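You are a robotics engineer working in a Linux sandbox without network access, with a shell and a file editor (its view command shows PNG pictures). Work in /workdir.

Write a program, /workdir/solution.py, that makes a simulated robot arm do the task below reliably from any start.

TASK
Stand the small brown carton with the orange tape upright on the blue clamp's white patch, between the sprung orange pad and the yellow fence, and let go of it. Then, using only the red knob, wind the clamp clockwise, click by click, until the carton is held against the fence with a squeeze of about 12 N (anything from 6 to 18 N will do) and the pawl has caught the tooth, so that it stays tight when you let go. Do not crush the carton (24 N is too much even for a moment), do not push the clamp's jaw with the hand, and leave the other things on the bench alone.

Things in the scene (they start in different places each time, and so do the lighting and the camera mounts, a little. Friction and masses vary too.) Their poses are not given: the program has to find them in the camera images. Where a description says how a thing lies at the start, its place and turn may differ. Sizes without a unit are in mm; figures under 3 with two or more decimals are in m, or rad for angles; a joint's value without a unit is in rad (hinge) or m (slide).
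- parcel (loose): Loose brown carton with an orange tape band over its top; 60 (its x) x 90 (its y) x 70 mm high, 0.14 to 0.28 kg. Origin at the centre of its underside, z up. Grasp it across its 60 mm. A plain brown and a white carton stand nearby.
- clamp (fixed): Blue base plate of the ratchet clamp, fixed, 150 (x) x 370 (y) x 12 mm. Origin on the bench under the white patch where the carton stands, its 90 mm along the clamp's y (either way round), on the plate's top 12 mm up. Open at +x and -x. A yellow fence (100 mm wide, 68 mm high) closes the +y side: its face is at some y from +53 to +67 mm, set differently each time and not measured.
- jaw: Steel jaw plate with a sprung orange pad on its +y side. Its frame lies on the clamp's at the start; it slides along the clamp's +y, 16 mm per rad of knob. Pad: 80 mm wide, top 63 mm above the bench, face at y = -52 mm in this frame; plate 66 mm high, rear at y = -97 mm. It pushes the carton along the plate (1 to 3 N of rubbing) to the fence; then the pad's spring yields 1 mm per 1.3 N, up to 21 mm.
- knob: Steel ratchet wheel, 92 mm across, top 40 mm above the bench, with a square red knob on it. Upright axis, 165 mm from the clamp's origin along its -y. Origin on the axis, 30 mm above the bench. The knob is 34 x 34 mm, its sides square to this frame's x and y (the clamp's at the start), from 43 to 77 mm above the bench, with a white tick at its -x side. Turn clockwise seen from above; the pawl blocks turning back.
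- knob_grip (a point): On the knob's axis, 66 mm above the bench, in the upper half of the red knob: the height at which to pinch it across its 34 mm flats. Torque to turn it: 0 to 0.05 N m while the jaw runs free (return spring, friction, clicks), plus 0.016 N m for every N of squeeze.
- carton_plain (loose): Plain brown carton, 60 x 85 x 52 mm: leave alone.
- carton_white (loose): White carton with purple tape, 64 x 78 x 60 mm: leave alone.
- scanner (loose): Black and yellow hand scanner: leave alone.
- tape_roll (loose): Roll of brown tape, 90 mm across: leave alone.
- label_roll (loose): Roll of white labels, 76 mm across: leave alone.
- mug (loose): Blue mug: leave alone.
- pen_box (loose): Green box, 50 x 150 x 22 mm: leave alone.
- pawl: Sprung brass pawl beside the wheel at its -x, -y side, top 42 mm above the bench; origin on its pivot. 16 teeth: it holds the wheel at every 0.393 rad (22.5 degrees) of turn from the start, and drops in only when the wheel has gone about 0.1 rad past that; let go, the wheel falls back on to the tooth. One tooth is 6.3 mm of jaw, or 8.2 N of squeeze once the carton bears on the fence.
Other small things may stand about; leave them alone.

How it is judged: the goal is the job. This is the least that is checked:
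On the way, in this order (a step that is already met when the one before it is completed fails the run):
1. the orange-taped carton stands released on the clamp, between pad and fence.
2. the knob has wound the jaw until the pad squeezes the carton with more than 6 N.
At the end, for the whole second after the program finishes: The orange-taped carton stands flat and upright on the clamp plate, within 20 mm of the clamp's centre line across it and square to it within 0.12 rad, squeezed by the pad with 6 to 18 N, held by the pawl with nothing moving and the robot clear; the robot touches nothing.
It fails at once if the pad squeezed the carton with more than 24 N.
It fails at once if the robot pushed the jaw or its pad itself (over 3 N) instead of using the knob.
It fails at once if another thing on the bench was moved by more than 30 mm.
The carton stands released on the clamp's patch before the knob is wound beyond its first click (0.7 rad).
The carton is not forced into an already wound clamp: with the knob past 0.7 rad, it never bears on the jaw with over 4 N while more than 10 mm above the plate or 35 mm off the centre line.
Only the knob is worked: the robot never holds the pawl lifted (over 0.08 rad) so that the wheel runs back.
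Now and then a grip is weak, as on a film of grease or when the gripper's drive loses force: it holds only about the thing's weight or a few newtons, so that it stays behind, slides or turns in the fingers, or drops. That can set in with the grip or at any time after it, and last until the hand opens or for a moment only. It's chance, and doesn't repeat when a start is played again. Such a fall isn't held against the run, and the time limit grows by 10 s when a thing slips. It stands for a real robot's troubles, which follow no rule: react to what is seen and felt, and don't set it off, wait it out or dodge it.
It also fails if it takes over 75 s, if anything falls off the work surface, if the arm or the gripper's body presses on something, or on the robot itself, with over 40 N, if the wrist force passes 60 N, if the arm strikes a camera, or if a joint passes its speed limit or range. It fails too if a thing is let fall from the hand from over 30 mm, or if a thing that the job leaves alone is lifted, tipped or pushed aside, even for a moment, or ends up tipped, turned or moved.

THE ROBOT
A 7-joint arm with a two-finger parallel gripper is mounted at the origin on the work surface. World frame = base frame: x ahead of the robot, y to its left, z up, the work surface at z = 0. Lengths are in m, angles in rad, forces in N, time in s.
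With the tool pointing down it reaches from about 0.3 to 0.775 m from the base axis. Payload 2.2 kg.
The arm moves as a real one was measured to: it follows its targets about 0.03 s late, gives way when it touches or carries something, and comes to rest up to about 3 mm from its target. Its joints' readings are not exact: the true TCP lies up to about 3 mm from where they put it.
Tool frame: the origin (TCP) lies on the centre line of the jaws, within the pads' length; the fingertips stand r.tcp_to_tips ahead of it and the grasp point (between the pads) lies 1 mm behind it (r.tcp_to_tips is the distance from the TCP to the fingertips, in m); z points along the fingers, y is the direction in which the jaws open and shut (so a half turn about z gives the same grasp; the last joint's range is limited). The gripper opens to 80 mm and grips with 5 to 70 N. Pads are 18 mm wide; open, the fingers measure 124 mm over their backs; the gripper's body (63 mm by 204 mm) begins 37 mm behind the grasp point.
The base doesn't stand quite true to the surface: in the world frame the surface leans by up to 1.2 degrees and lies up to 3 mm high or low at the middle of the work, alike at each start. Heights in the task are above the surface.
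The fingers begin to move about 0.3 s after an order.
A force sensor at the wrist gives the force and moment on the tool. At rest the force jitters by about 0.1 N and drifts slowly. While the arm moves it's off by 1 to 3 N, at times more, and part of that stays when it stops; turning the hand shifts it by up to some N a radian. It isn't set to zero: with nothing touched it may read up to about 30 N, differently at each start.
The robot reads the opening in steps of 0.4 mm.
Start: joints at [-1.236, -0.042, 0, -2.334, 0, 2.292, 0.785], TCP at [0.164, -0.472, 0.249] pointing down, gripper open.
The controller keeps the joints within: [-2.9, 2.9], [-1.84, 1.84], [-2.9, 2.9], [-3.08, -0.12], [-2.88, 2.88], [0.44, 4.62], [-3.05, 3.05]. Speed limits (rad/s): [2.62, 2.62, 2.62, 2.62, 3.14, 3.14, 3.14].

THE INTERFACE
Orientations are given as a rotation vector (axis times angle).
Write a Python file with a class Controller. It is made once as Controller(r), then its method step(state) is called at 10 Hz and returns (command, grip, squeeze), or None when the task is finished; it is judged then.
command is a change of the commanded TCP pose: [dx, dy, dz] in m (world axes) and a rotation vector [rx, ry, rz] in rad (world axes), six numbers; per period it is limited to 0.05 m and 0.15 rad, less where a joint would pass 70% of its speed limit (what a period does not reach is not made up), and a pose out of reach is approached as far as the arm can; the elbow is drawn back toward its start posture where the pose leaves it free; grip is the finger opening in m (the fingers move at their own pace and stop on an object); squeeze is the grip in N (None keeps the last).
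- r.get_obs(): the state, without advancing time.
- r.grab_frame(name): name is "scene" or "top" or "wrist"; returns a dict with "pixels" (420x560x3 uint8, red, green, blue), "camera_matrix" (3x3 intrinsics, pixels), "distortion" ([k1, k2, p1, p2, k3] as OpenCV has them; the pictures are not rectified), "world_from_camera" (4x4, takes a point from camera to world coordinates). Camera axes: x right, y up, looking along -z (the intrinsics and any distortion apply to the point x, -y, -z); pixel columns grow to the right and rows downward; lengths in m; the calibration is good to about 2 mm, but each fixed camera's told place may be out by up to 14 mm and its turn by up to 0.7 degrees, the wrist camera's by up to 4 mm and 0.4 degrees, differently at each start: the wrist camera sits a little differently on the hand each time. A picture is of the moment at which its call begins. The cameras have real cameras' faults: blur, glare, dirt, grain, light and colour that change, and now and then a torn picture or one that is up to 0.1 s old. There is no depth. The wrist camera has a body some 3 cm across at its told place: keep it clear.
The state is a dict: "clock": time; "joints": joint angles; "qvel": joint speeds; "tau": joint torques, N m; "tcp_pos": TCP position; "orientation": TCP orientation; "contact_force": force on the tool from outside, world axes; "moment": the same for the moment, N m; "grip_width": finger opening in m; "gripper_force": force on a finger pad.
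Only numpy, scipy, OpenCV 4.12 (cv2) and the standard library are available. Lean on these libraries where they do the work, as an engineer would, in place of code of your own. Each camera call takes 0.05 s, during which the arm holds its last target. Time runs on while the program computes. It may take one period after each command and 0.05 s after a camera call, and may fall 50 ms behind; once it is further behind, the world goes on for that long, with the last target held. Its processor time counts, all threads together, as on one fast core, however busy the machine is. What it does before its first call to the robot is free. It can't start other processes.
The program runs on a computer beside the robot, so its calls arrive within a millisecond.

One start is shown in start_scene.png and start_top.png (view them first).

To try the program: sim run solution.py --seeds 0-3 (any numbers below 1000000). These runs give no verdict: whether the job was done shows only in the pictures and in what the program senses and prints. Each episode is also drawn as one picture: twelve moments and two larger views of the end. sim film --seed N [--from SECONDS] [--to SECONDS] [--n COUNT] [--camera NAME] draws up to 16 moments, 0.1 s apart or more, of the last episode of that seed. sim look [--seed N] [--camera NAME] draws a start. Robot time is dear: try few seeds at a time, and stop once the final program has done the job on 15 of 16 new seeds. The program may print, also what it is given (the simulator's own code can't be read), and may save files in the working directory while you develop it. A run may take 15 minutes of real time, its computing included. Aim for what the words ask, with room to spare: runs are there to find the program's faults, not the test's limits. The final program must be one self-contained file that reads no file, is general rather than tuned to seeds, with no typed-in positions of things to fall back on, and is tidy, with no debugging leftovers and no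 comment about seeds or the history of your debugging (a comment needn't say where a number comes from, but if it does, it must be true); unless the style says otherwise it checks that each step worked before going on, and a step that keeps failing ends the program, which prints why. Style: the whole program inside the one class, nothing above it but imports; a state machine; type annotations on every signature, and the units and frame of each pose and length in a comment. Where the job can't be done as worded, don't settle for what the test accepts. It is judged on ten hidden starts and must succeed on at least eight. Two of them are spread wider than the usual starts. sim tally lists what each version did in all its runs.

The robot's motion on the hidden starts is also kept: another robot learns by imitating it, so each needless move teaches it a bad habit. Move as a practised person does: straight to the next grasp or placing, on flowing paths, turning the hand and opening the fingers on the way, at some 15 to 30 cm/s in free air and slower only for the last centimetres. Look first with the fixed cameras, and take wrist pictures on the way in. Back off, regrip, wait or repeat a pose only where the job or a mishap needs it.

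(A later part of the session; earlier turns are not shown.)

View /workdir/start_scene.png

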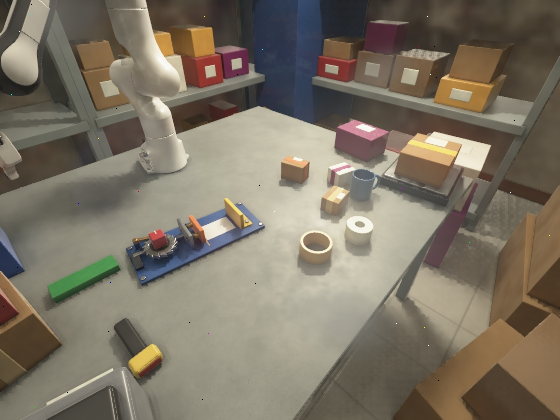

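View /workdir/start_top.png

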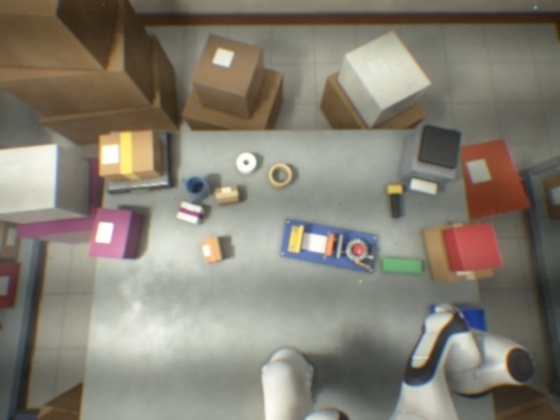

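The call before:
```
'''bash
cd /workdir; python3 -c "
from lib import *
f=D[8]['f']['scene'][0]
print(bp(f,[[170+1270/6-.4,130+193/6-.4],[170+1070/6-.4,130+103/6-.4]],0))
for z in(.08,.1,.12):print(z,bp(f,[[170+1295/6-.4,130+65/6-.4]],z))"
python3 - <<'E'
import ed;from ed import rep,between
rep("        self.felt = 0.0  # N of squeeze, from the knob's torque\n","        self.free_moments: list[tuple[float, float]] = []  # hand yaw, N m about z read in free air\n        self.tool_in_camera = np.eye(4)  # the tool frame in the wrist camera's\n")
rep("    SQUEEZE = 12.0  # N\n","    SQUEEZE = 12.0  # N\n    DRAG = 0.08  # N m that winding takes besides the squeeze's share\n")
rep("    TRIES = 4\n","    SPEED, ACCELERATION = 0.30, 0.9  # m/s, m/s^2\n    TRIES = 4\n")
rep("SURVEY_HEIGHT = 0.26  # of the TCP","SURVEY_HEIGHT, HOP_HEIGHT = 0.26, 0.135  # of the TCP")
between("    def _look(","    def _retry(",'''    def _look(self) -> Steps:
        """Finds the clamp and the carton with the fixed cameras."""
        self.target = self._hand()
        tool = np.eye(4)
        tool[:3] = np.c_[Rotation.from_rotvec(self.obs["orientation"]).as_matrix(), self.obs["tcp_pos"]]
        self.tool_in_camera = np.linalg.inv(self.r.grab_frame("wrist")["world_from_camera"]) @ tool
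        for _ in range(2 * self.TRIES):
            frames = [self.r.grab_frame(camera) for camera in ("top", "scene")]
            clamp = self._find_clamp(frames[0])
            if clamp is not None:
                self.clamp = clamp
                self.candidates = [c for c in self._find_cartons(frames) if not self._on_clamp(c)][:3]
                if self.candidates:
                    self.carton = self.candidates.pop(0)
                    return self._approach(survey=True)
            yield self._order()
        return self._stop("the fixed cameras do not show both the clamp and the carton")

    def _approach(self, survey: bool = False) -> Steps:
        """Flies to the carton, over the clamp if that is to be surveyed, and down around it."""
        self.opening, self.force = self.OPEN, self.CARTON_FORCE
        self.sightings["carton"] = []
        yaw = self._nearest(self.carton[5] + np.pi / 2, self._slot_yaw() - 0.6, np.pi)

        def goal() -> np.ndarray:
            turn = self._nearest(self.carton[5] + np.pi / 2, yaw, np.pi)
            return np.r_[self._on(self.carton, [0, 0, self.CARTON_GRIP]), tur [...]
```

```text
[[0.61325426 0.5418397  0.        ]
 [0.44466957 0.55496268 0.        ]]
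0.08 [[0.60038202 0.56303923 0.08      ]]
0.1 [[0.61793024 0.52445559 0.1       ]]
0.12 [[0.63547846 0.48587194 0.12      ]]
seed 9: ran (19.06 s, 0.11 s of it while the program computed)
  peaks (forces smoothed over 0.04 s; joint_speed as a share of its limit): {'wrist_N': 7.6, 'joint_speed': 0.4}
  printed:
    done: the pawl holds tooth 6, squeeze about 12.8 N
    data/run_218624105.pkl
seed 10: ran (17.22 s, 0.07 s of it while the program computed)
  peaks (forces smoothed over 0.04 s; joint_speed as a share of its limit): {'wrist_N': 8.68, 'joint_speed': 0.52}
  printed:
    done: the pawl holds tooth 4, squeeze about 11.1 N
    data/run_218619218.pkl
seed 11: ran (18.15 s)
  peaks (forces smoothed over 0.04 s; joint_speed as a share of its limit): {'wrist_N': 7.87, 'joint_speed': 0.34}
  printed:
    done: the pawl holds tooth 6, squeeze about 12.7 N
    data/run_218616166.pkl
seed 12: ran (17.3 s, 0.1 s of it while the program computed)
  peaks (forces smoothed over 0.04 s; joint_speed as a share of its limit): {'wrist_N': 9.2, 'joint_speed': 0.35}
  printed:
    done: the pawl holds tooth 4, squeeze about 8.6 N
    data/run_218616223.pkl
4 run
data/run_218624105.pkl tooth 6 fence 65.8/66.5 carton [-0.  21.3 12.7] skew 0.001 tilt [ 0. -0.] SQ pad 12.6 predicted 12.8
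data/run_218619218.pkl tooth 4 fence 54.6/55.4 carton [-0.4 10.  12.7] skew 0.000 tilt [-0.001 -0.   ] SQ pad 10.8 predicted 11.1
data/run_218616223.pkl tooth 4 fence 56.5/56.4 carton [ 0.3 10.7 12.8] skew -0.001 tilt [-0.002 -0.001] SQ pad 9.3 predicted 8.6
data/run_218616166.pkl tooth 6 fence 65.9/66.2 carton [ 0.6 21.3 13.4] skew 0.000 tilt [-0.001  0.001] SQ pad 12.6 predicted 12.7
   FIT 0.00 _look CLAMP [626.6  -8.9   0.2  -0.   -0.  130.6  64. ] err [0.8 0.9 1.  6.6 1.4] share 0.84 cpu 0.148 v [0. 0. 0. 0.]
0.00 _approach [ 164.1 -471.5  248.5] tgt [ 167.6 -468.5  248.6] yaw -1.236 wound 1.236/1.226 F [-2.4 -1.6 -3.4] mz 0.030 t7 0.084 w 80.6/80 gf 0.0
0.36 _approach [ 165.5 -471.   248.4] tgt [ 177.3 -459.8  248.9] yaw -1.231 wound 1.231/1.199 F [-2.7 -2.5 -3.3] mz 0.026 t7 -0.100 w 80.6/80 gf 0.0
0.46 _approach [ 173.2 -465.6  248. ] tgt [ 193.8 -445.4  249.3] yaw -1.206 wound 1.206/1.153 F [-3.8 -3.6 -3.5] mz 0.034 t7 -0.001 w 80.6/80 gf 0.0
0.56 _approach [ 189.  -452.4  248.4] tgt [ 215.6 -426.1  249.9] yaw -1.161 wound 1.161/1.092 F [-3.1 -2.8 -3.2] mz 0.047 t7 0.020 w 80.6/80 gf 0.0
0.66 _approach [ 210.7 -433.2  249.8] tgt [ 237.8 -406.5  250.5] yaw -1.102 wound 1.102/1.030 F [-2.5 -1.3 -1.7] mz 0.038 t7 0.029 w 80.2/80 gf 0.0
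0.76 _approach [ 234.2 -411.9  250.7] tgt [ 260.1 -386.9  251.1] yaw -1.039 wound 1.039/0.967 F [-2.7 -0.9 -2.7] mz 0.034 t7 -0.016 w 80.2/80 gf 0.0
0.86 _approach [ 256.1 -392.1  251. ] tgt [ 282.4 -367.3  251.7] yaw -0.977 wound 0.977/0.905 F [-1.8 -0.4 -3.4] mz 0.041 t7 -0.020 w 80.2/80 gf 0.0
0.96 _approach [ 277.7 -373.1  251.3] tgt [ 304.6 -347.7  252.2] yaw -0.915 wound 0.915/0.843 F [-2.4 -1.5 -3.7] mz 0.056 t7 -0.003 w 80.2/80 gf 0.0
1.06 _approach [ 300.2 -353.4  251.9] tgt [ 326.9 -328.1  252.8] yaw -0.852 wound 0.852/0.781 F [-2.9 -1.6 -3. ] mz 0.048 t7 -0.004 w 80.2/80 gf 0.0
1.16 _approach [ 322.4 -333.2  252.3] tgt [ 349.1 -308.5  253.4] yaw -0.790 wound 0.790/0.718 F [-2.1 -2.  -4.4] mz 0.060 t7 -0.010 w 80.2/80 gf 0.0
1.26 _approach [ 343.5 -313.   253.1] tgt [ 371.4 -288.9  254. ] yaw -0.728 wound 0.728/0.656 F [-3.3 -1.7 -3.9] mz 0.047 t7 -0.006 w 80.2/80 gf 0.0
1.36 _approach [ 365.3 -293.2  254.5] tgt [ 393.6 -269.3  254.6] yaw -0.666 wound 0.666/0.594 F [-1.6 -1.8 -3.7] mz 0.047 t7 0.009 w 80.2/80 gf 0.0
1.46 _approach [ 387.6 -273.4  254.7] tgt [ 415.9 -249.6  255.2] yaw -0.604 wound 0.604/0.532 F [-2.4 -0.2 -4. ] mz 0.057 t7 0.006 w 80.2/80 gf 0.0
1.56 _approach [ 410.1 -253.7  254.9] tgt [ 438.2 -230.   255.8] yaw -0.542 wound 0.542/0.469 F [-2.1 -2.1 -4.1] mz 0.048 t7 -0.007 w 80.2/80 gf 0.0
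1.66 _approach [ 432.2 -234.   255.6] tgt [ 460.4 -210.4  256.4] yaw -0.479 wound 0.479/0.407 F [-3.4 -2.  -2.9] mz 0.052 t7 0.065 w 80.2/80 gf 0.0
1.76 _approach [ 454.1 -214.3  256.4] tgt [ 482.7 -190.8  257. ] yaw -0.416 wound 0.416/0.345 F [-2.3 -2.  -3.8] mz 0.059 t7 0.173 w 80.2/80 gf 0.0
1.86 _approach [ 476.2 -194.7  256.9] tgt [ 504.7 -171.   257.5] yaw -0.354 wound 0.354/0.281 F [-2.5 -1.8 -2.9] mz 0.065 t7 0.202 w 80.2/80 gf 0.0
1.96 _approach [ 498.2 -175.1  257.2] tgt [ 525.3 -149.5  257.8] yaw -0.291 wound 0.291/0.206 F [-2.  -1.5 -3.6] mz 0.056 t7 0.096 w 80.2/80 gf 0.0
2.06 _approach [ 519.4 -154.4  257.5] tgt [ 543.8 -126.3  257.7] yaw -0.219 wound 0.219/0.119 F [-2.4 -0.8 -3.2] mz 0.047 t7 0.027 w 80.2/80 gf 0.0
   FIT 2.16 _approach CLAMP [614.2 -12.7  -5.4 -16.   -6.1 149.   65.8] err [0.2 0.3 0.6 1.8 0.7] share 0.77 cpu 0.092 v [18.5 23.2 -0.1 87.5]
2.16 _approach [ 538.7 -131.6  257.4] tgt [ 553.9 -103.7  253.8] yaw -0.134 wound 0.134/0.018 F [-2.4 -0.1 -3.3] mz 0.048 t7 0.059 w 80.2/80 gf 0.0
2.31 _approach [ 550.7 -111.3  255.5] tgt [563.5 -78.2 251.6] yaw -0.039 wound 0.039/-0.096 F [-3.6 -3.  -3.4] mz 0.028 t7 0.212 w 80.2/80 gf 0.0
   FIT 2.41 _approach CLAMP [614.2 -12.3  -4.8 -16.   -8.5 151.8  66.1] err [0.2 0.2 0.5 1.8 0.6] share 0.72 cpu 0.068 v [  9.6  25.5  -2.2 113.6]
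2.41 _approach [558.6 -88.7 252.2] tgt [572.4 -50.6 249.8] yaw 0.074 wound -0.074/-0.221 F [-2.1 -1.5 -2.8] mz 0.016 t7 0.200 w 80.2/80 gf 0.0
2.56 _approach [569.  -57.7 250.2] tgt [579.3 -22.4 247.9] yaw 0.197 wound -0.197/-0.355 F [-3.7 -2.5 -2.9] mz 0.034 t7 0.254 w 80.2/80 gf 0.0
2.66 _approach [576.6 -32.5 248.9] tgt [583.5   5.  246. ] yaw 0.330 wound -0.330/-0.490 F [-2.  -2.3 -2.2] mz -0.007 t7 0.220 w 80.2/80 gf 0.0
   FIT 2.76 _approach CLAMP [615.9 -14.1  -1.7  -6.3 -14.  143.7  66.4] err [0.2 0.3 0.6 1.8 0.5] share 0.78 cpu 0.068 v [  4.2  27.4  -2.  134.9]
2.76 _approach [582.4   0.4 245.9] tgt [585.3  31.4 244.3] yaw 0.467 wound -0.467/-0.624 F [-2.4  0.4 -3.1] mz 0.005 t7 0.114 w 80.2/80 gf 0.0
2.91 _approach [583.9  22.6 244.9] tgt [585.1  57.2 242.2] yaw 0.597 wound -0.597/-0.759 F [-3.2 -1.8 -3.1] mz -0.003 t7 0.340 w 80.2/80 gf 0.0
3.01 _approach [584.8  46.  243.4] tgt [583.7  82.6 240. ] yaw 0.734 wound -0.734/-0.894 F [-3.3 -2.4 -3.7] mz -0.029 t7 0.223 w 80.2/80 gf 0.0
3.11 _approach [583.   78.8 240.3] tgt [582.2 108.  237.7] yaw 0.872 wound -0.872/-1.029 F [-4.5  1.  -3.6] mz -0.018 t7 0.103 w 80.2/80 gf 0.0
3.21 _approach [580.5 104.4 238.6] tgt [580.7 133.4 235.4] yaw 1.006 wound -1.006/-1.164 F [-4.5 -0.1 -3.5] mz -0.033 t7 0.109 w 80.2/80 gf 0.0
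3.31 _approach [579.4 126.2 236.8] tgt [579.2 158.9 233.1] yaw 1.140 wound -1.140/-1.299 F [-3.6 -1.4 -2.8] mz -0.053 t7 0.176 w 80.2/80 gf 0.0
3.41 _approach [578.2 151.7 233.9] tgt [577.8 184.3 230.9] yaw 1.275 wound -1.275/-1.434 F [-4.1 -1.5 -3.2] mz -0.059 t7 0.152 w 80.2/80 gf 0.0
3.51 _approach [576.6 178.6 231.3] tgt [576.3 209.7 228.6] yaw 1.410 wound -1.410/-1.569 F [-5.8 -0.9 -2.8] mz -0.068 t7 0.123 w 80.2/80 gf 0.0
3.61 _approach [574.9 203.8 229.1] tgt [574.8 235.2 225.5] yaw 1.545 wound -1.545/-1.703 F [-5.2 -1.1 -3.2] mz -0.085 t7 0.141 w 80.2/80 gf 0.0
3.71 _approach [573.4 228.4 226.6] tgt [573.3 260.6 220.6] yaw 1.680 wound -1.680/-1.838 F [-5.  -2.6 -3.3] mz -0.082 t7 0.145 w 80.2/80 gf 0.0
3.81 _approach [571.9 253.8 222.6] tgt [571.8 286.  213.3] yaw 1.815 wound -1.815/-1.973 F [-4.7 -1.2 -3.2] mz -0.112 t7 0.137 w 80.2/80 gf 0.0
   FIT 3.91 _approach CARTON [560.1 359.   -7.8  -1.6   0.4 724.8] err [1.  1.  1.7 7.7 7.7] share 0.83 cpu 0.028 v [ -1.5  25.4  -7.3 134.9]
3.91 _approach [570.  279.4 216. ] tgt [565.8 311.9 200.2] yaw 1.950 wound -1.950/-2.078 F [-5.8 -2.3 -2.6] mz -0.095 t7 0.139 w 80.2/80 gf 0.0
4.06 _approach [567.2 301.6 205.5] tgt [562.6 335.6 181.8] yaw 2.056 wound -2.056/-2.185 F [-3.6 -4.7 -2.2] mz -0.107 t7 0.229 w 80.2/80 gf 0.0
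4.16 _approach [561.3 325.5 191.1] tgt [560.9 352.3 157.2] yaw 2.165 wound -2.165/-2.265 F [-3.9 -2.7 -0.6] mz -0.115 t7 0.131 w 80.2/80 gf 0.0
   FIT 4.26 _approach CARTON [559.9 358.6  -7.3   8.3   6.3 711.4] err [0.4 0.4 0.8 5.7 5.7] share 0.95 cpu 0.036 v [ -1.7  16.6 -24.6  80.6]
4.26 _approach [556.1 350.9 165.8] tgt [560.2 358.3 131.7] yaw 2.252 wound -2.252/-2.287 F [-5.3  0.7 -2.7] mz -0.113 t7 -0.092 w 80.2/80 gf 0.0
   FIT 4.41 _approach CARTON [560.2 357.8  -9.4   1.8   3.5 717.5] err [0.4 0.4 0.5 4.7 4.7] share 0.94 cpu 0.030 v [ -0.7   6.1 -25.5  22.1]
4.41 _approach [559.6 356.3 137.8] tgt [560.2 358.2 111.2] yaw 2.279 wound -2.279/-2.289 F [-4.1 -1.6 -1.9] mz -0.119 t7 -0.129 w 80.2/80 gf 0.0
4.56 _approach [560.4 355.4 119.5] tgt [560.2 357.9  95.2] yaw 2.286 wound -2.286/-2.289 F [-4.6 -1.2 -1.1] mz -0.091 t7 -0.043 w 80.2/80 gf 0.0
4.66 _approach [558.8 356.6 100.7] tgt [560.2 357.8  82.7] yaw 2.290 wound -2.290/-2.288 F [-4.9 -1.1 -3.4] mz -0.093 t7 0.152 w 80.2/80 gf 0.0
4.76 _approach [558.8 356.3  83. ] tgt [560.2 357.8  72.9] yaw 2.289 wound -2.289/-2.288 F [-4.4 -2.3 -4.6] mz -0.089 t7 -0.010 w 80.2/80 gf 0.0
4.86 _approach [559.9 355.4  73.6] tgt [560.2 357.8  65.4] yaw 2.286 wound -2.286/-2.288 F [-4.6 -1.8 -4. ] mz -0.097 t7 -0.149 w 80.2/80 gf 0.0
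4.96 _approach [559.9 355.5  68.1] tgt [560.2 357.8  59.4] yaw 2.287 wound -2.287/-2.288 F [-5.  -1.6 -3. ] mz -0.093 t7 -0.122 w 80.2/80 gf 0.0
5.06 _approach [559.4 356.1  61.8] tgt [560.2 357.8  54.8] yaw 2.287 wound -2.287/-2.288 F [-4.7 -1.4 -3.4] mz -0.090 t7 -0.138 w 80.2/80 gf 0.0
5.16 _approach [559.5 356.1  55.9] tgt [560.2 357.8  51.3] yaw 2.287 wound -2.287/-2.288 F [-4.9 -1.8 -3.8] mz -0.095 t7 -0.125 w 80.2/0 gf 0.0
5.26 _approach [559.9 355.8  52.1] tgt [560.2 357.8  48.2] yaw 2.287 wound -2.287/-2.288 F [-4.8 -1.8 -3.7] mz -0.090 t7 -0.132 w 80.2/0 gf 0.0
5.36 _grasp [559.9 355.8  49.7] tgt [560.2 357.8  48.2] yaw 2.287 wound -2.287/-2.288 F [-4.3 -1.5 -3.3] mz -0.074 t7 -0.131 w 80.2/0 gf 0.0
5.46 _grasp [559.8 356.1  48. ] tgt [560.2 357.8  48.2] yaw 2.287 wound -2.287/-2.288 F [-4.4 -2.  -3.6] mz -0.085 t7 -0.131 w 80.2/0 gf 0.0
5.56 _grasp [560.3 356.5  47.8] tgt [560.2 357.8  48.2] yaw 2.287 wound -2.287/-2.288 F [-4.6 -1.5 -3.6] mz -0.098 t7 -0.142 w 73.9/0 gf 0.0
5.66 _grasp [560.6 356.5  47.8] tgt [560.2 357.8  48.2] yaw 2.287 wound -2.287/-2.288 F [-5.2 -1.8 -2.9] mz -0.088 t7 -0.127 w 64.4/0 gf 0.6
5.76 _carry [560.7 356.3  47.7] tgt [560.2 357.8  52.8] yaw 2.287 wound -2.287/-2.288 F [-4.8 -1.7 -3.5] mz -0.084 t7 -0.148 w 59.6/0 gf 30.0
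5.86 _carry [560.9 356.6  48.6] tgt [560.2 357.8  65.6] yaw 2.287 wound -2.287/-2.288 F [-4.7 -1.6 -6.8] mz -0.103 t7 -0.126 w 59.6/0 gf 30.0
5.96 _carry [561.9 357.4  56.5] tgt [560.2 357.8  87.2] yaw 2.287 wound -2.287/-2.288 F [-4.2 -1.4 -8. ] mz -0.094 t7 -0.129 w 59.6/0 gf 30.0
6.06 _carry [562.6 357.4  76.4] tgt [560.2 357.8 115.7] yaw 2.286 wound -2.286/-2.288 F [-3.6 -1.5 -7.8] mz -0.096 t7 -0.145 w 59.6/0 gf 30.0
6.16 _carry [563.1 357.4 106.1] tgt [560.3 356.6 138.9] yaw 2.286 wound -2.286/-2.287 F [-3.7 -1.6 -7.2] mz -0.085 t7 -0.139 w 59.6/0 gf 30.0
6.26 _carry [562.4 356.7 136. ] tgt [562.  345.1 154.2] yaw 2.285 wound -2.285/-2.269 F [-4.2 -0.6 -4. ] mz -0.089 t7 -0.132 w 59.6/0 gf 30.0
6.36 _carry [562.1 350.9 154.3] tgt [565.6 320.8 163.2] yaw 2.270 wound -2.270/-2.231 F [-5.4  1.3 -4.2] mz -0.083 t7 -0.237 w 59.6/0 gf 30.0
6.46 _carry [565.4 330.8 161.1] tgt [569.8 291.8 165.7] yaw 2.235 wound -2.235/-2.186 F [-4.8  1.  -5.8] mz -0.064 t7 -0.313 w 59.6/0 gf 30.0
6.56 _carry [571.4 298.  164.4] tgt [574.  262.6 165.7] yaw 2.189 wound -2.189/-2.141 F [-3.7  0.5 -5.7] mz -0.058 t7 -0.267 w 59.6/0 gf 30.0
6.66 _carry [576.4 265.3 165.6] tgt [578.3 233.5 165.7] yaw 2.144 wound -2.144/-2.096 F [-4.8 -0.8 -5. ] mz -0.061 t7 -0.206 w 59.6/0 gf 30.0
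6.76 _carry [579.2 237.9 164.3] tgt [582.5 204.4 165.7] yaw 2.100 wound -2.100/-2.051 F [-4.6 -1.1 -6.3] mz -0.053 t7 -0.256 w 59.6/0 gf 30.0
6.86 _carry [582.8 210.6 163.7] tgt [586.8 175.2 165.7] yaw 2.055 wound -2.055/-2.005 F [-4.6 -0.1 -6. ] mz -0.079 t7 -0.272 w 59.6/0 gf 30.0
6.96 _carry [587.4 180.3 164.3] tgt [591.  146.1 165.7] yaw 2.009 wound -2.009/-1.960 F [-4.7 -1.6 -5.3] mz -0.057 t7 -0.257 w 59.6/0 gf 30.0
7.06 _carry [591.6 150.1 164.6] tgt [595.3 117.  165.7] yaw 1.964 wound -1.964/-1.915 F [-4.2 -1.4 -5.5] mz -0.037 t7 -0.233 w 59.6/0 gf 30.0
7.16 _carry [595.4 121.5 164.3] tgt [599.5  87.9 165.7] yaw 1.919 wound -1.919/-1.870 F [-4.3 -1.7 -5.9] mz -0.063 t7 -0.244 w 59.6/0 gf 30.0
7.26 _carry [599.3  92.8 164.1] tgt [603.7  58.7 165.7] yaw 1.874 wound -1.874/-1.825 F [-5.  -1.  -6.2] mz -0.044 t7 -0.254 w 59.6/0 gf 30.0
   FIT 7.36 _carry CARTON [ 604.9   64.5  107.8   -3.1    4.1 3404.5] err [0.4 0.3 0.4 7.2 7.2] share 0.68 cpu 0.029 v [  4.2 -29.1  -0.  -45.1]
   FIT 7.36 _carry CLAMP [617.  -13.6  -4.5 -15.3  -8.4 142.3  65.2] err [0.7 0.4 1.7 6.8 0.6] share 1.00 cpu 0.038 v [  4.2 -29.1  -0.  -45.1]
7.36 _carry [603.2  63.3 164.2] tgt [608.4  29.4 164.3] yaw 1.828 wound -1.828/-1.776 F [-4.6 -1.8 -5.6] mz -0.065 t7 -0.255 w 59.6/0 gf 30.0
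7.51 _carry [605.8  36.6 164.3] tgt [612.2   4.3 156.1] yaw 1.786 wound -1.786/-1.736 F [-5.7  1.7 -5.8] mz -0.041 t7 -0.017 w 59.6/0 gf 30.0
   FIT 7.61 _carry CARTON [ 611.2   13.6  104.4    1.4    0.7 3315.6] err [0.3 0.2 0.4 6.5 6.5] share 0.85 cpu 0.026 v [  3.8 -25.1  -8.2 -40.3]
   FIT 7.61 _carry CLAMP [616.7 -14.2  -4.5 -18.5  -8.2 138.2  65.3] err [0.4 0.5 1.  4.3 0.5] share 0.94 cpu 0.064 v [  3.8 -25.1  -8.2 -40.3]
7.61 _carry [609.2  12.3 160.9] tgt [613.8  -8.5 141.5] yaw 1.739 wound -1.739/-1.713 F [-5.2  1.4 -3.9] mz -0.070 t7 -0.339 w 59.6/0 gf 30.0
   FIT 7.76 _carry CARTON [ 614.2  -11.4   89.6   -0.2    2.2 3290.2] err [0.3 0.2 0.4 6.9 6.9] share 0.72 cpu 0.040 v [  1.6 -12.8 -14.6 -22.2]
   FIT 7.76 _carry CLAMP [616.9 -13.9  -5.4  -7.8  -7.1 140.3  65.8] err [0.3 0.3 0.8 3.9 0.4] share 0.95 cpu 0.060 v [  1.6 -12.8 -14.6 -22.2]
7.76 _carry [612.3 -12.6 146.1] tgt [614.1 -10.1 123.3] yaw 1.716 wound -1.716/-1.711 F [-4.7 -2.2 -4.5] mz -0.074 t7 0.177 w 59.6/0 gf 30.0
7.91 _carry [612.9 -10.6 129. ] tgt [614.2 -10.1 108.7] yaw 1.713 wound -1.713/-1.711 F [-4.8 -0.2 -4.5] mz -0.067 t7 0.105 w 59.6/0 gf 30.0
8.01 _carry [612.7 -10.9 112.8] tgt [614.2 -10.1  97.2] yaw 1.711 wound -1.711/-1.711 F [-4.4 -0.9 -5.2] mz -0.064 t7 0.008 w 59.6/0 gf 30.0
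8.11 _carry [612.5 -11.9  96.5] tgt [614.2 -10.1  88.3] yaw 1.710 wound -1.710/-1.711 F [-5.2 -1.  -6.9] mz -0.074 t7 -0.058 w 59.6/0 gf 30.0
8.21 _carry [612.9 -11.7  87.4] tgt [614.2 -10.1  81.3] yaw 1.710 wound -1.710/-1.711 F [-4.2 -1.2 -6.1] mz -0.058 t7 -0.027 w 59.6/0 gf 30.0
8.31 _carry [613.1 -11.3  82.6] tgt [614.2 -10.1  75.9] yaw 1.711 wound -1.711/-1.711 F [-4.5 -0.8 -4.7] mz -0.071 t7 0.018 w 59.6/0 gf 30.0
8.41 _carry [612.9 -11.3  77. ] tgt [614.2 -10.1  71.6] yaw 1.711 wound -1.711/-1.711 F [-5.  -0.8 -6. ] mz -0.059 t7 -0.003 w 59.6/0 gf 30.0
8.51 _carry [612.9 -11.4  71.4] tgt [614.2 -10.1  68. ] yaw 1.710 wound -1.710/-1.711 F [-4.7 -1.  -5.7] mz -0.068 t7 -0.002 w 59.6/0 gf 30.0
8.61 _set_down [613.1 -11.3  67.7] tgt [614.2 -10.1  66. ] yaw 1.710 wound -1.710/-1.711 F [-4.8 -0.7 -6. ] mz -0.079 t7 0.003 w 59.6/0 gf 30.0
8.71 _set_down [613.2 -11.2  65.6] tgt [614.2 -10.1  64. ] yaw 1.710 wound -1.710/-1.711 F [-4.9 -0.5 -5.8] mz -0.066 t7 0.041 w 59.6/0 gf 30.0
8.81 _set_down [613.3 -11.1  64.5] tgt [614.2 -10.1  62. ] yaw 1.710 wound -1.710/-1.711 F [-5.3 -0.8 -3.2] mz -0.054 t7 0.048 w 59.6/0 gf 30.0
8.91 _set_down [613.4 -11.   64.4] tgt [614.2 -10.1  62. ] yaw 1.710 wound -1.710/-1.711 F [-6.7 -0.5  0.9] mz -0.104 t7 0.106 w 59.6/80 gf 30.0
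9.01 _set_down [613.4 -11.   64.4] tgt [614.2 -10.1  62. ] yaw 1.710 wound -1.710/-1.711 F [-7.4 -0.5  1.2] mz -0.106 t7 0.095 w 59.6/80 gf 30.0
9.11 _set_down [613.4 -11.   64.4] tgt [614.2 -10.1  62. ] yaw 1.711 wound -1.711/-1.711 F [-7.7 -0.5  1.7] mz -0.100 t7 0.089 w 59.6/80 gf 30.0
9.21 _set_down [613.4 -11.   64.4] tgt [614.2 -10.1  62. ] yaw 1.710 wound -1.710/-1.711 F [-7.9 -0.7  2.7] mz -0.089 t7 0.090 w 59.6/80 gf 30.0
9.31 _reach_knob [613.5 -11.1  63.3] tgt [614.2 -10.1  66.6] yaw 1.711 wound 0.000/0.000 F [-4.7 -0.9 -3.6] mz -0.045 t7 0.144 w 66.0/80 gf 0.0
9.41 _reach_knob [614.2 -11.3  63.4] tgt [614.2 -10.1  79. ] yaw 1.711 wound 0.000/0.000 F [-4.7 -0.7 -4.5] mz -0.055 t7 0.128 w 75.4/80 gf 0.0
9.51 _reach_knob [616.1 -11.4  71.2] tgt [614.4 -10.9  99.9] yaw 1.711 wound 0.000/0.000 F [-5.1 -1.4 -5.7] mz -0.065 t7 0.122 w 79.4/80 gf 0.0
9.61 _reach_knob [617.3 -11.5  90.8] tgt [615.8 -20.2 118.4] yaw 1.711 wound 0.000/0.000 F [-5.5 -0.4 -4.6] mz -0.060 t7 0.134 w 79.8/80 gf 0.0
   FIT 9.71 _reach_knob CARTON [ 616.4  -10.3    7.6  -13.9  -14.8 3289.1] err [0.6 0.4 0.7 5.3 5.3] share 0.57 cpu 0.028 v [ 1.4 -9.2 18.5  0. ]
9.71 _reach_knob [617.7 -15.5 116.1] tgt [618.9 -40.3 128.6] yaw 1.708 wound 0.003/0.000 F [-3.9  0.3 -2.2] mz -0.068 t7 -0.244 w 80.2/80 gf 0.0
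9.86 _reach_knob [617.1 -32.8 128.9] tgt [623.2 -68.7 130.5] yaw 1.708 wound 0.003/0.000 F [-4.6  0.3 -3. ] mz -0.046 t7 -0.198 w 80.2/80 gf 0.0
9.96 _reach_knob [620.8 -59.1 129.8] tgt [627.7 -97.4 130.5] yaw 1.708 wound 0.003/0.000 F [-4.1  0.8 -3.9] mz -0.060 t7 -0.205 w 80.2/80 gf 0.0
10.06 _reach_knob [625.3 -93.7 131.8] tgt [ 632.1 -126.   130.5] yaw 1.706 wound 0.005/0.000 F [-4.9 -1.1 -2.3] mz -0.059 t7 -0.151 w 80.2/80 gf 0.0
10.16 _reach_knob [ 629.4 -123.3  131.6] tgt [ 635.8 -150.   127.8] yaw 1.707 wound 0.004/0.000 F [-5.1 -1.3 -2.8] mz -0.056 t7 -0.131 w 80.2/56 gf 0.0
   FIT 10.26 _reach_knob KNOB [ 640.3 -177.9   -4.2  -14.4   -8.7  146.9] err [ 0.7  0.9  1.1 17.3 17.3] share 0.90 cpu 0.012 v [  3.7 -24.1  -2.7   0. ]
10.26 _reach_knob [ 633.5 -147.   129.5] tgt [ 638.5 -167.1  119.1] yaw 1.708 wound 0.004/0.000 F [-4.2 -0.7 -3.3] mz -0.055 t7 -0.146 w 80.2/56 gf 0.0
10.41 _reach_knob [ 636.5 -164.   123.3] tgt [ 639.9 -175.3  106.6] yaw 1.709 wound 0.002/0.000 F [-4.4  0.2 -2.7] mz -0.052 t7 -0.137 w 80.2/56 gf 0.0
   FIT 10.51 _reach_knob KNOB [ 640.4 -178.1   -3.7  -13.8   -9.3  151.1] err [ 0.7  0.7  0.9 15.3 15.3] share 0.86 cpu 0.012 v [  1.3  -8.2 -12.5   0. ]
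10.51 _reach_knob [ 638.1 -173.   112.8] tgt [ 640.3 -177.8   95. ] yaw 1.709 wound 0.002/0.000 F [-5.  -0.7 -2.4] mz -0.070 t7 -0.142 w 77.8/56 gf 0.0
10.66 _reach_knob [ 639.  -180.9   96.8] tgt [ 640.4 -178.1   85.7] yaw 1.709 wound 0.002/0.000 F [-4.6 -2.  -4.1] mz -0.059 t7 -0.102 w 64.4/56 gf 0.0
10.76 _reach_knob [ 639.5 -178.5   89.3] tgt [ 640.4 -178.1   78.5] yaw 1.712 wound -0.001/0.000 F [-4.7 -0.9 -2.6] mz -0.067 t7 0.126 w 57.3/56 gf 0.0
10.86 _reach_knob [ 639.4 -178.3   80.4] tgt [ 640.4 -178.1   72.7] yaw 1.712 wound -0.001/0.000 F [-4.3 -1.  -2.8] mz -0.053 t7 0.117 w 56.1/56 gf 0.0
10.96 _reach_knob [ 639.4 -179.2   73.4] tgt [ 640.4 -178.1   68.3] yaw 1.711 wound 0.000/0.000 F [-4.4 -1.  -3.5] mz -0.058 t7 0.049 w 56.1/0 gf 0.0
11.06 _reach_knob [ 639.6 -179.2   69.3] tgt [ 640.4 -178.1   64.8] yaw 1.710 wound 0.001/0.000 F [-4.9 -0.8 -3.7] mz -0.058 t7 0.052 w 56.1/0 gf 0.0
11.16 _reach_knob [ 639.7 -178.8   66.4] tgt [ 640.4 -178.1   61.8] yaw 1.711 wound 0.000/0.000 F [-5.  -0.9 -3.4] mz -0.065 t7 0.092 w 56.1/0 gf 0.0
11.26 _wind [ 639.7 -178.7   63.2] tgt [ 640.4 -178.1   61.8] yaw 1.711 wound 0.000/0.000 F [-4.3 -1.  -3.5] mz -0.073 t7 0.129 w 56.1/0 gf 0.0
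11.36 _wind [ 639.8 -178.9   61.2] tgt [ 640.4 -178.1   61.8] yaw 1.711 wound 0.000/0.000 F [-4.8 -1.3 -3.9] mz -0.053 t7 0.143 w 49.8/0 gf 0.0
11.46 _wind [ 640.4 -179.1   61.6] tgt [ 640.4 -178.1   61.8] yaw 1.711 wound 0.000/0.000 F [-4.2 -1.1 -3.1] mz -0.069 t7 0.131 w 40.3/0 gf 0.0
11.56 _wind [ 638.1 -179.5   61.6] tgt [ 639.4 -178.1   62.6] yaw 1.711 wound 0.000/0.030 F [-12.2  -0.9   0.7] mz 0.004 t7 0.142 w 34.0/0 gf 59.7
11.66 _wind [ 637.9 -179.5   61.6] tgt [ 638.4 -178.1   62.6] yaw 1.688 wound 0.023/0.090 F [-9.8 -1.3 -3.8] mz 0.010 t7 0.117 w 34.0/0 gf 59.7
11.76 _wind [ 637.6 -179.6   61.6] tgt [ 637.9 -178.1   62.6] yaw 1.633 wound 0.078/0.180 F [-7.5  0.5 -4.1] mz -0.006 t7 0.026 w 34.0/0 gf 59.7
11.86 _wind [ 637.2 -179.6   61.5] tgt [ 637.4 -178.1   62.6] yaw 1.548 wound 0.163/0.280 F [-7.2  0.1 -3.2] mz 0.031 t7 0.025 w 34.0/0 gf 59.7
11.96 _wind [ 636.8 -179.6   61.5] tgt [ 637.1 -178.1   62.6] yaw 1.450 wound 0.261/0.380 F [-6.8 -0.3 -3.1] mz 0.040 t7 0.023 w 34.0/0 gf 59.7
12.06 _wind [ 636.4 -179.6   61.5] tgt [ 636.6 -178.1   62.6] yaw 1.350 wound 0.361/0.480 F [-7.5 -0.5 -4.1] mz 0.053 t7 0.030 w 34.0/0 gf 59.7
12.16 _wind [ 636.  -179.6   61.5] tgt [ 636.  -178.1   62.6] yaw 1.250 wound 0.461/0.580 F [-7.8  0.4 -4.5] mz 0.044 t7 0.024 w 34.0/0 gf 59.8
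12.26 _wind [ 635.6 -179.5   61.4] tgt [ 635.7 -178.1   62.6] yaw 1.150 wound 0.561/0.680 F [-6.6 -0.6 -4.3] mz 0.082 t7 0.027 w 34.0/0 gf 59.8
12.36 _wind [ 635.2 -179.3   61.4] tgt [ 635.6 -178.1   62.6] yaw 1.050 wound 0.661/0.780 F [-6.4  0.6 -4.4] mz 0.089 t7 0.040 w 34.0/0 gf 59.8
12.46 _wind [ 634.8 -179.2   61.4] tgt [ 635.5 -178.    62.4] yaw 0.950 wound 0.761/0.880 F [-5.9  0.8 -5.7] mz 0.096 t7 0.057 w 34.0/0 gf 59.8
12.56 _wind [ 634.5 -178.9   61.4] tgt [ 635.5 -177.9   62. ] yaw 0.850 wound 0.861/0.980 F [-5.7  0.7 -6.2] mz 0.109 t7 0.038 w 34.0/0 gf 59.8
12.66 _wind [ 634.2 -178.7   61.4] tgt [ 635.2 -177.7   62. ] yaw 0.750 wound 0.961/1.080 F [-6.7  1.2 -4.8] mz 0.126 t7 0.067 w 34.0/0 gf 59.8
12.76 _wind [ 634.  -178.4   61.4] tgt [ 634.9 -177.7   61.9] yaw 0.650 wound 1.061/1.180 F [-6.9  0.6 -5.4] mz 0.119 t7 0.054 w 34.0/0 gf 59.8
12.86 _wind [ 633.7 -178.2   61.3] tgt [ 634.6 -177.4   61.9] yaw 0.550 wound 1.161/1.280 F [-6.7  1.4 -4.2] mz 0.110 t7 0.047 w 34.0/0 gf 59.8
12.96 _wind [ 633.5 -177.8   61.3] tgt [ 634.4 -177.    61.9] yaw 0.450 wound 1.261/1.380 F [-6.5  1.8 -4.1] mz 0.125 t7 0.052 w 34.0/0 gf 59.8
13.06 _wind [ 633.3 -177.5   61.3] tgt [ 634.2 -176.6   61.9] yaw 0.350 wound 1.361/1.480 F [-6.4  1.8 -4.4] mz 0.151 t7 0.071 w 34.0/0 gf 59.8
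13.16 _wind [ 633.1 -177.1   61.3] tgt [ 633.9 -176.4   61.9] yaw 0.250 wound 1.461/1.580 F [-6.8  1.1 -4.2] mz 0.147 t7 0.053 w 34.0/0 gf 59.8
13.26 _wind [ 633.  -176.8   61.2] tgt [ 633.9 -176.4   61.9] yaw 0.150 wound 1.561/1.680 F [-5.4  0.7 -4.5] mz 0.143 t7 0.039 w 34.0/0 gf 59.8
13.36 _wind [ 633.  -176.4   61.2] tgt [ 633.9 -176.1   61.9] yaw 0.050 wound 1.661/1.780 F [-5.7  1.5 -4.7] mz 0.153 t7 0.044 w 34.0/0 gf 59.8
13.46 _wind [ 632.9 -176.    61.2] tgt [ 633.8 -175.6   61.9] yaw -0.049 wound 1.761/1.880 F [-6.1  2.1 -4.8] mz 0.184 t7 0.063 w 34.0/0 gf 59.8
13.56 _wind [ 633.  -175.6   61.2] tgt [ 633.8 -175.2   61.9] yaw -0.149 wound 1.861/1.980 F [-5.5  2.  -4.9] mz 0.196 t7 0.064 w 34.0/0 gf 59.8
13.66 _wind [ 633.  -175.2   61.2] tgt [ 633.8 -174.9   61.8] yaw -0.249 wound 1.960/2.077 F [-5.1  1.4 -5.2] mz 0.217 t7 0.100 w 34.0/0 gf 59.8
13.76 _wind [ 633.1 -174.9   61.2] tgt [ 633.8 -174.5   61.8] yaw -0.347 wound 2.058/2.162 F [-5.   1.8 -5. ] mz 0.231 t7 0.134 w 34.0/0 gf 59.7
13.86 _wind [ 633.2 -174.5   61.2] tgt [ 633.8 -174.4   61.8] yaw -0.433 wound 2.144/2.236 F [-5.1  0.9 -4.8] mz 0.279 t7 0.215 w 34.0/0 gf 59.7
13.96 _wind [ 633.3 -174.3   61.1] tgt [ 633.8 -174.4   61.6] yaw -0.508 wound 2.219/2.300 F [-3.7  0.6 -5.7] mz 0.300 t7 0.254 w 34.0/0 gf 59.7
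14.06 _wind [ 633.4 -174.    61.1] tgt [ 633.9 -174.3   61.5] yaw -0.574 wound 2.285/2.355 F [-2.5  0.5 -5.5] mz 0.315 t7 0.294 w 34.0/0 gf 59.7
14.16 _wind [ 633.5 -173.9   61.1] tgt [ 633.9 -174.2   61.3] yaw -0.631 wound 2.342/2.404 F [-2.5  1.1 -5.7] mz 0.327 t7 0.321 w 34.0/0 gf 59.7
14.26 _wind [ 633.6 -173.7   61.1] tgt [ 633.9 -174.    61. ] yaw -0.681 wound 2.392/2.446 F [-3.   0.9 -5.8] mz 0.330 t7 0.351 w 34.0/0 gf 59.7
14.36 _wind [ 633.8 -173.5   61.1] tgt [ 634. -174.   61.] yaw -0.725 wound 2.436/2.483 F [-2.4  0.4 -5. ] mz 0.339 t7 0.373 w 34.0/0 gf 59.7
14.46 _wind [ 633.9 -173.4   61. ] tgt [ 634.  -173.8   61.2] yaw -0.762 wound 2.473/2.515 F [-5.5  1.1 -1.4] mz 0.365 t7 0.381 w 34.0/0 gf 59.7
14.56 _wind [ 634.  -173.3   61. ] tgt [ 634.  -173.6   61.2] yaw -0.795 wound 2.506/2.536 F [-4.3  1.1 -2.7] mz 0.383 t7 0.427 w 34.0/0 gf 59.7
14.66 _wind [ 634.1 -173.2   61. ] tgt [ 634.  -173.6   61.2] yaw -0.818 wound 2.529/2.536 F [-5.2  0.5 -2.5] mz 0.387 t7 0.450 w 34.0/0 gf 59.7
14.76 _wind [ 634.1 -173.2   61.1] tgt [ 634.  -173.6   61.2] yaw -0.822 wound 2.533/2.496 F [-5.6  0.6 -2.4] mz 0.353 t7 0.444 w 34.0/0 gf 59.6
14.86 _wind [ 634.1 -173.2   61.1] tgt [ 633.7 -173.6   61.3] yaw -0.792 wound 2.503/2.440 F [-7.  -0.2 -1.5] mz 0.341 t7 0.242 w 34.0/0 gf 59.6
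14.96 _wind [ 634.  -173.3   61.1] tgt [ 633.6 -173.6   61.3] yaw -0.739 wound 2.450/2.395 F [-5.8  0.5 -3. ] mz 0.296 t7 0.236 w 34.0/56 gf 59.6
15.06 _wind [ 633.9 -173.4   61.2] tgt [ 633.6 -173.3   61.3] yaw -0.692 wound 2.404/2.376 F [-5.7  1.5 -2.7] mz 0.278 t7 0.176 w 34.0/56 gf 59.6
15.16 _withdraw [ 633.8 -173.4   61.2] tgt [ 633.6 -173.3   61.3] yaw -0.669 wound 2.380/2.376 F [-5.7  0.2 -2.5] mz 0.276 t7 0.081 w 34.0/56 gf 59.6
15.26 _withdraw [ 633.8 -173.5   61.2] tgt [ 633.6 -173.3   61.3] yaw -0.663 wound 2.374/2.376 F [-5.9  0.4 -2.3] mz 0.304 t7 0.404 w 34.0/56 gf 59.6
15.36 _withdraw [ 633.4 -174.2   60.9] tgt [ 633.6 -173.3   61.3] yaw -0.666 wound 2.377/2.376 F [-2.4 -1.2 -3.4] mz 0.039 t7 0.094 w 39.9/56 gf 0.0
15.46 _withdraw [ 633.3 -174.2   60.6] tgt [ 633.6 -173.3   65.8] yaw -0.666 wound 2.377/2.376 F [-2.4 -1.2 -3.9] mz 0.041 t7 0.140 w 49.4/56 gf 0.0
15.56 _withdraw [ 634.1 -174.2   62.4] tgt [ 633.6 -173.3   78.4] yaw -0.665 wound 2.377/2.376 F [-2.8 -0.9 -4.1] mz 0.046 t7 0.134 w 55.3/56 gf 0.0
15.66 _withdraw [ 635.4 -174.5   71.1] tgt [ 633.6 -173.3   96.1] yaw -0.665 wound 2.377/2.376 F [-2.5 -0.6 -4.5] mz 0.046 t7 0.144 w 56.1/56 gf 0.0
15.76 _withdraw [ 635.9 -174.6   89.2] tgt [ 633.6 -173.3  110.4] yaw -0.665 wound 2.377/2.376 F [-3.  -1.9 -3.5] mz 0.058 t7 0.135 w 56.1/56 gf 0.0
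15.86 _withdraw [ 635.4 -174.4  109.5] tgt [ 633.6 -173.3  121.7] yaw -0.665 wound 2.377/2.376 F [-2.4 -1.4 -1.9] mz 0.045 t7 0.145 w 56.1/56 gf 0.0
15.96 _withdraw [ 634.6 -174.2  121.8] tgt [ 633.6 -173.3  130.5] yaw -0.665 wound 2.377/2.376 F [-2.3 -1.1 -2.7] mz 0.045 t7 0.136 w 56.1/56 gf 0.0
   FIT 16.06 _withdraw KNOB [  634.7  -177.1    -3.8   -13.5   -10.9 -2199.5] err [ 0.7  0.7  1.1 16.  16. ] share 0.66 cpu 0.020 v [0.  0.  8.8 0. ]
   FIT 16.06 _withdraw KNOB [  633.5  -172.9    -6.    -15.5   -10.4 -1839.2] err [ 1.2  1.2  2.2 28.7 28.7] share 0.14 cpu 0.020 v [0.  0.  8.8 0. ]
   FIT 16.06 _withdraw KNOB [  640.2  -172.8    -3.3   -15.5    -9.2 -1432.1] err [ 1.8  1.3  2.7 28.4 28.4] share 0.25 cpu 0.016 v [0.  0.  8.8 0. ]
16.06 _inspect [ 634.6 -174.3  128. ] tgt [ 631.8 -170.3  131.4] yaw -0.665 wound 2.377/2.355 F [-2.7 -1.2 -3.7] mz 0.057 t7 0.140 w 56.1/56 gf 0.0
16.21 _inspect [ 633.7 -172.7  132.2] tgt [ 626.6 -161.7  134. ] yaw -0.651 wound 2.362/2.296 F [-2.3 -2.1 -3.3] mz 0.042 t7 -0.064 w 56.1/56 gf 0.0
16.31 _inspect [ 630.1 -166.   131.3] tgt [ 617.8 -147.4  138.3] yaw -0.598 wound 2.309/2.197 F [-2.2 -1.8 -4. ] mz 0.049 t7 0.053 w 56.1/56 gf 0.0
16.41 _inspect [ 623.5 -152.9  134.9] tgt [ 606.2 -128.4  144. ] yaw -0.505 wound 2.216/2.066 F [-1.9 -0.5 -4. ] mz 0.071 t7 0.132 w 56.1/56 gf 0.0
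16.51 _inspect [ 612.7 -134.1  142. ] tgt [ 595.7 -111.4  149.1] yaw -0.379 wound 2.090/1.948 F [-2.6 -1.3 -3.4] mz 0.047 t7 0.176 w 56.1/56 gf 0.0
16.61 _inspect [ 600.3 -114.5  148.9] tgt [587.5 -98.  153.2] yaw -0.258 wound 1.969/1.855 F [-2.5  0.  -3.3] mz 0.027 t7 0.052 w 56.1/56 gf 0.0
16.71 _inspect [590.4 -99.8 153.1] tgt [581.2 -87.6 156.3] yaw -0.161 wound 1.873/1.783 F [-2.9 -0.3 -3.4] mz 0.034 t7 -0.026 w 56.1/56 gf 0.0
16.81 _inspect [583.6 -89.8 155.4] tgt [576.2 -79.5 158.7] yaw -0.086 wound 1.798/1.727 F [-2.7 -0.8 -3.8] mz 0.029 t7 -0.022 w 56.1/56 gf 0.0
16.91 _inspect [578.5 -81.6 157.7] tgt [572.3 -73.1 160.6] yaw -0.028 wound 1.739/1.683 F [-3.4 -0.7 -4. ] mz 0.031 t7 -0.052 w 56.1/56 gf 0.0
17.01 _inspect [574.2 -74.8 160.1] tgt [569.3 -68.2 162.1] yaw 0.018 wound 1.693/1.649 F [-2.9 -0.8 -3.9] mz 0.040 t7 -0.082 w 56.1/56 gf 0.0
17.11 _inspect [570.7 -69.9 161.8] tgt [566.9 -64.3 163.3] yaw 0.054 wound 1.657/1.622 F [-2.7 -0.5 -3.1] mz 0.030 t7 -0.102 w 56.1/56 gf 0.0
17.21 _inspect [568.1 -66.1 162.8] tgt [565.  -61.3 164.2] yaw 0.082 wound 1.629/1.601 F [-3.4 -0.6 -3.2] mz 0.046 t7 -0.097 w 56.1/56 gf 0.0
17.31 _inspect [566.2 -62.9 163.6] tgt [563.6 -59.  164.9] yaw 0.104 wound 1.607/1.585 F [-3.  -1.  -3.9] mz 0.041 t7 -0.101 w 56.1/56 gf 0.0
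17.41 _inspect [564.6 -60.4 164.4] tgt [562.4 -57.  165.5] yaw 0.121 wound 1.590/1.571 F [-2.9 -0.9 -3.3] mz 0.033 t7 -0.119 w 56.1/56 gf 0.0
17.51 _inspect [563.4 -58.4 165.1] tgt [562.4 -57.  165.5] yaw 0.135 wound 1.576/1.571 F [-3.2 -0.7 -3.4] mz 0.036 t7 -0.108 w 56.1/56 gf 0.0
17.61 _inspect [562.7 -57.5 165.4] tgt [562.4 -57.  165.5] yaw 0.139 wound 1.572/1.571 F [-2.9 -0.4 -3.3] mz 0.041 t7 -0.022 w 56.1/56 gf 0.0
17.71 _inspect [562.7 -57.6 165.4] tgt [562.4 -57.  165.5] yaw 0.139 wound 1.572/1.571 F [-3.  -0.6 -3.4] mz 0.051 t7 -0.047 w 56.1/56 gf 0.0
```

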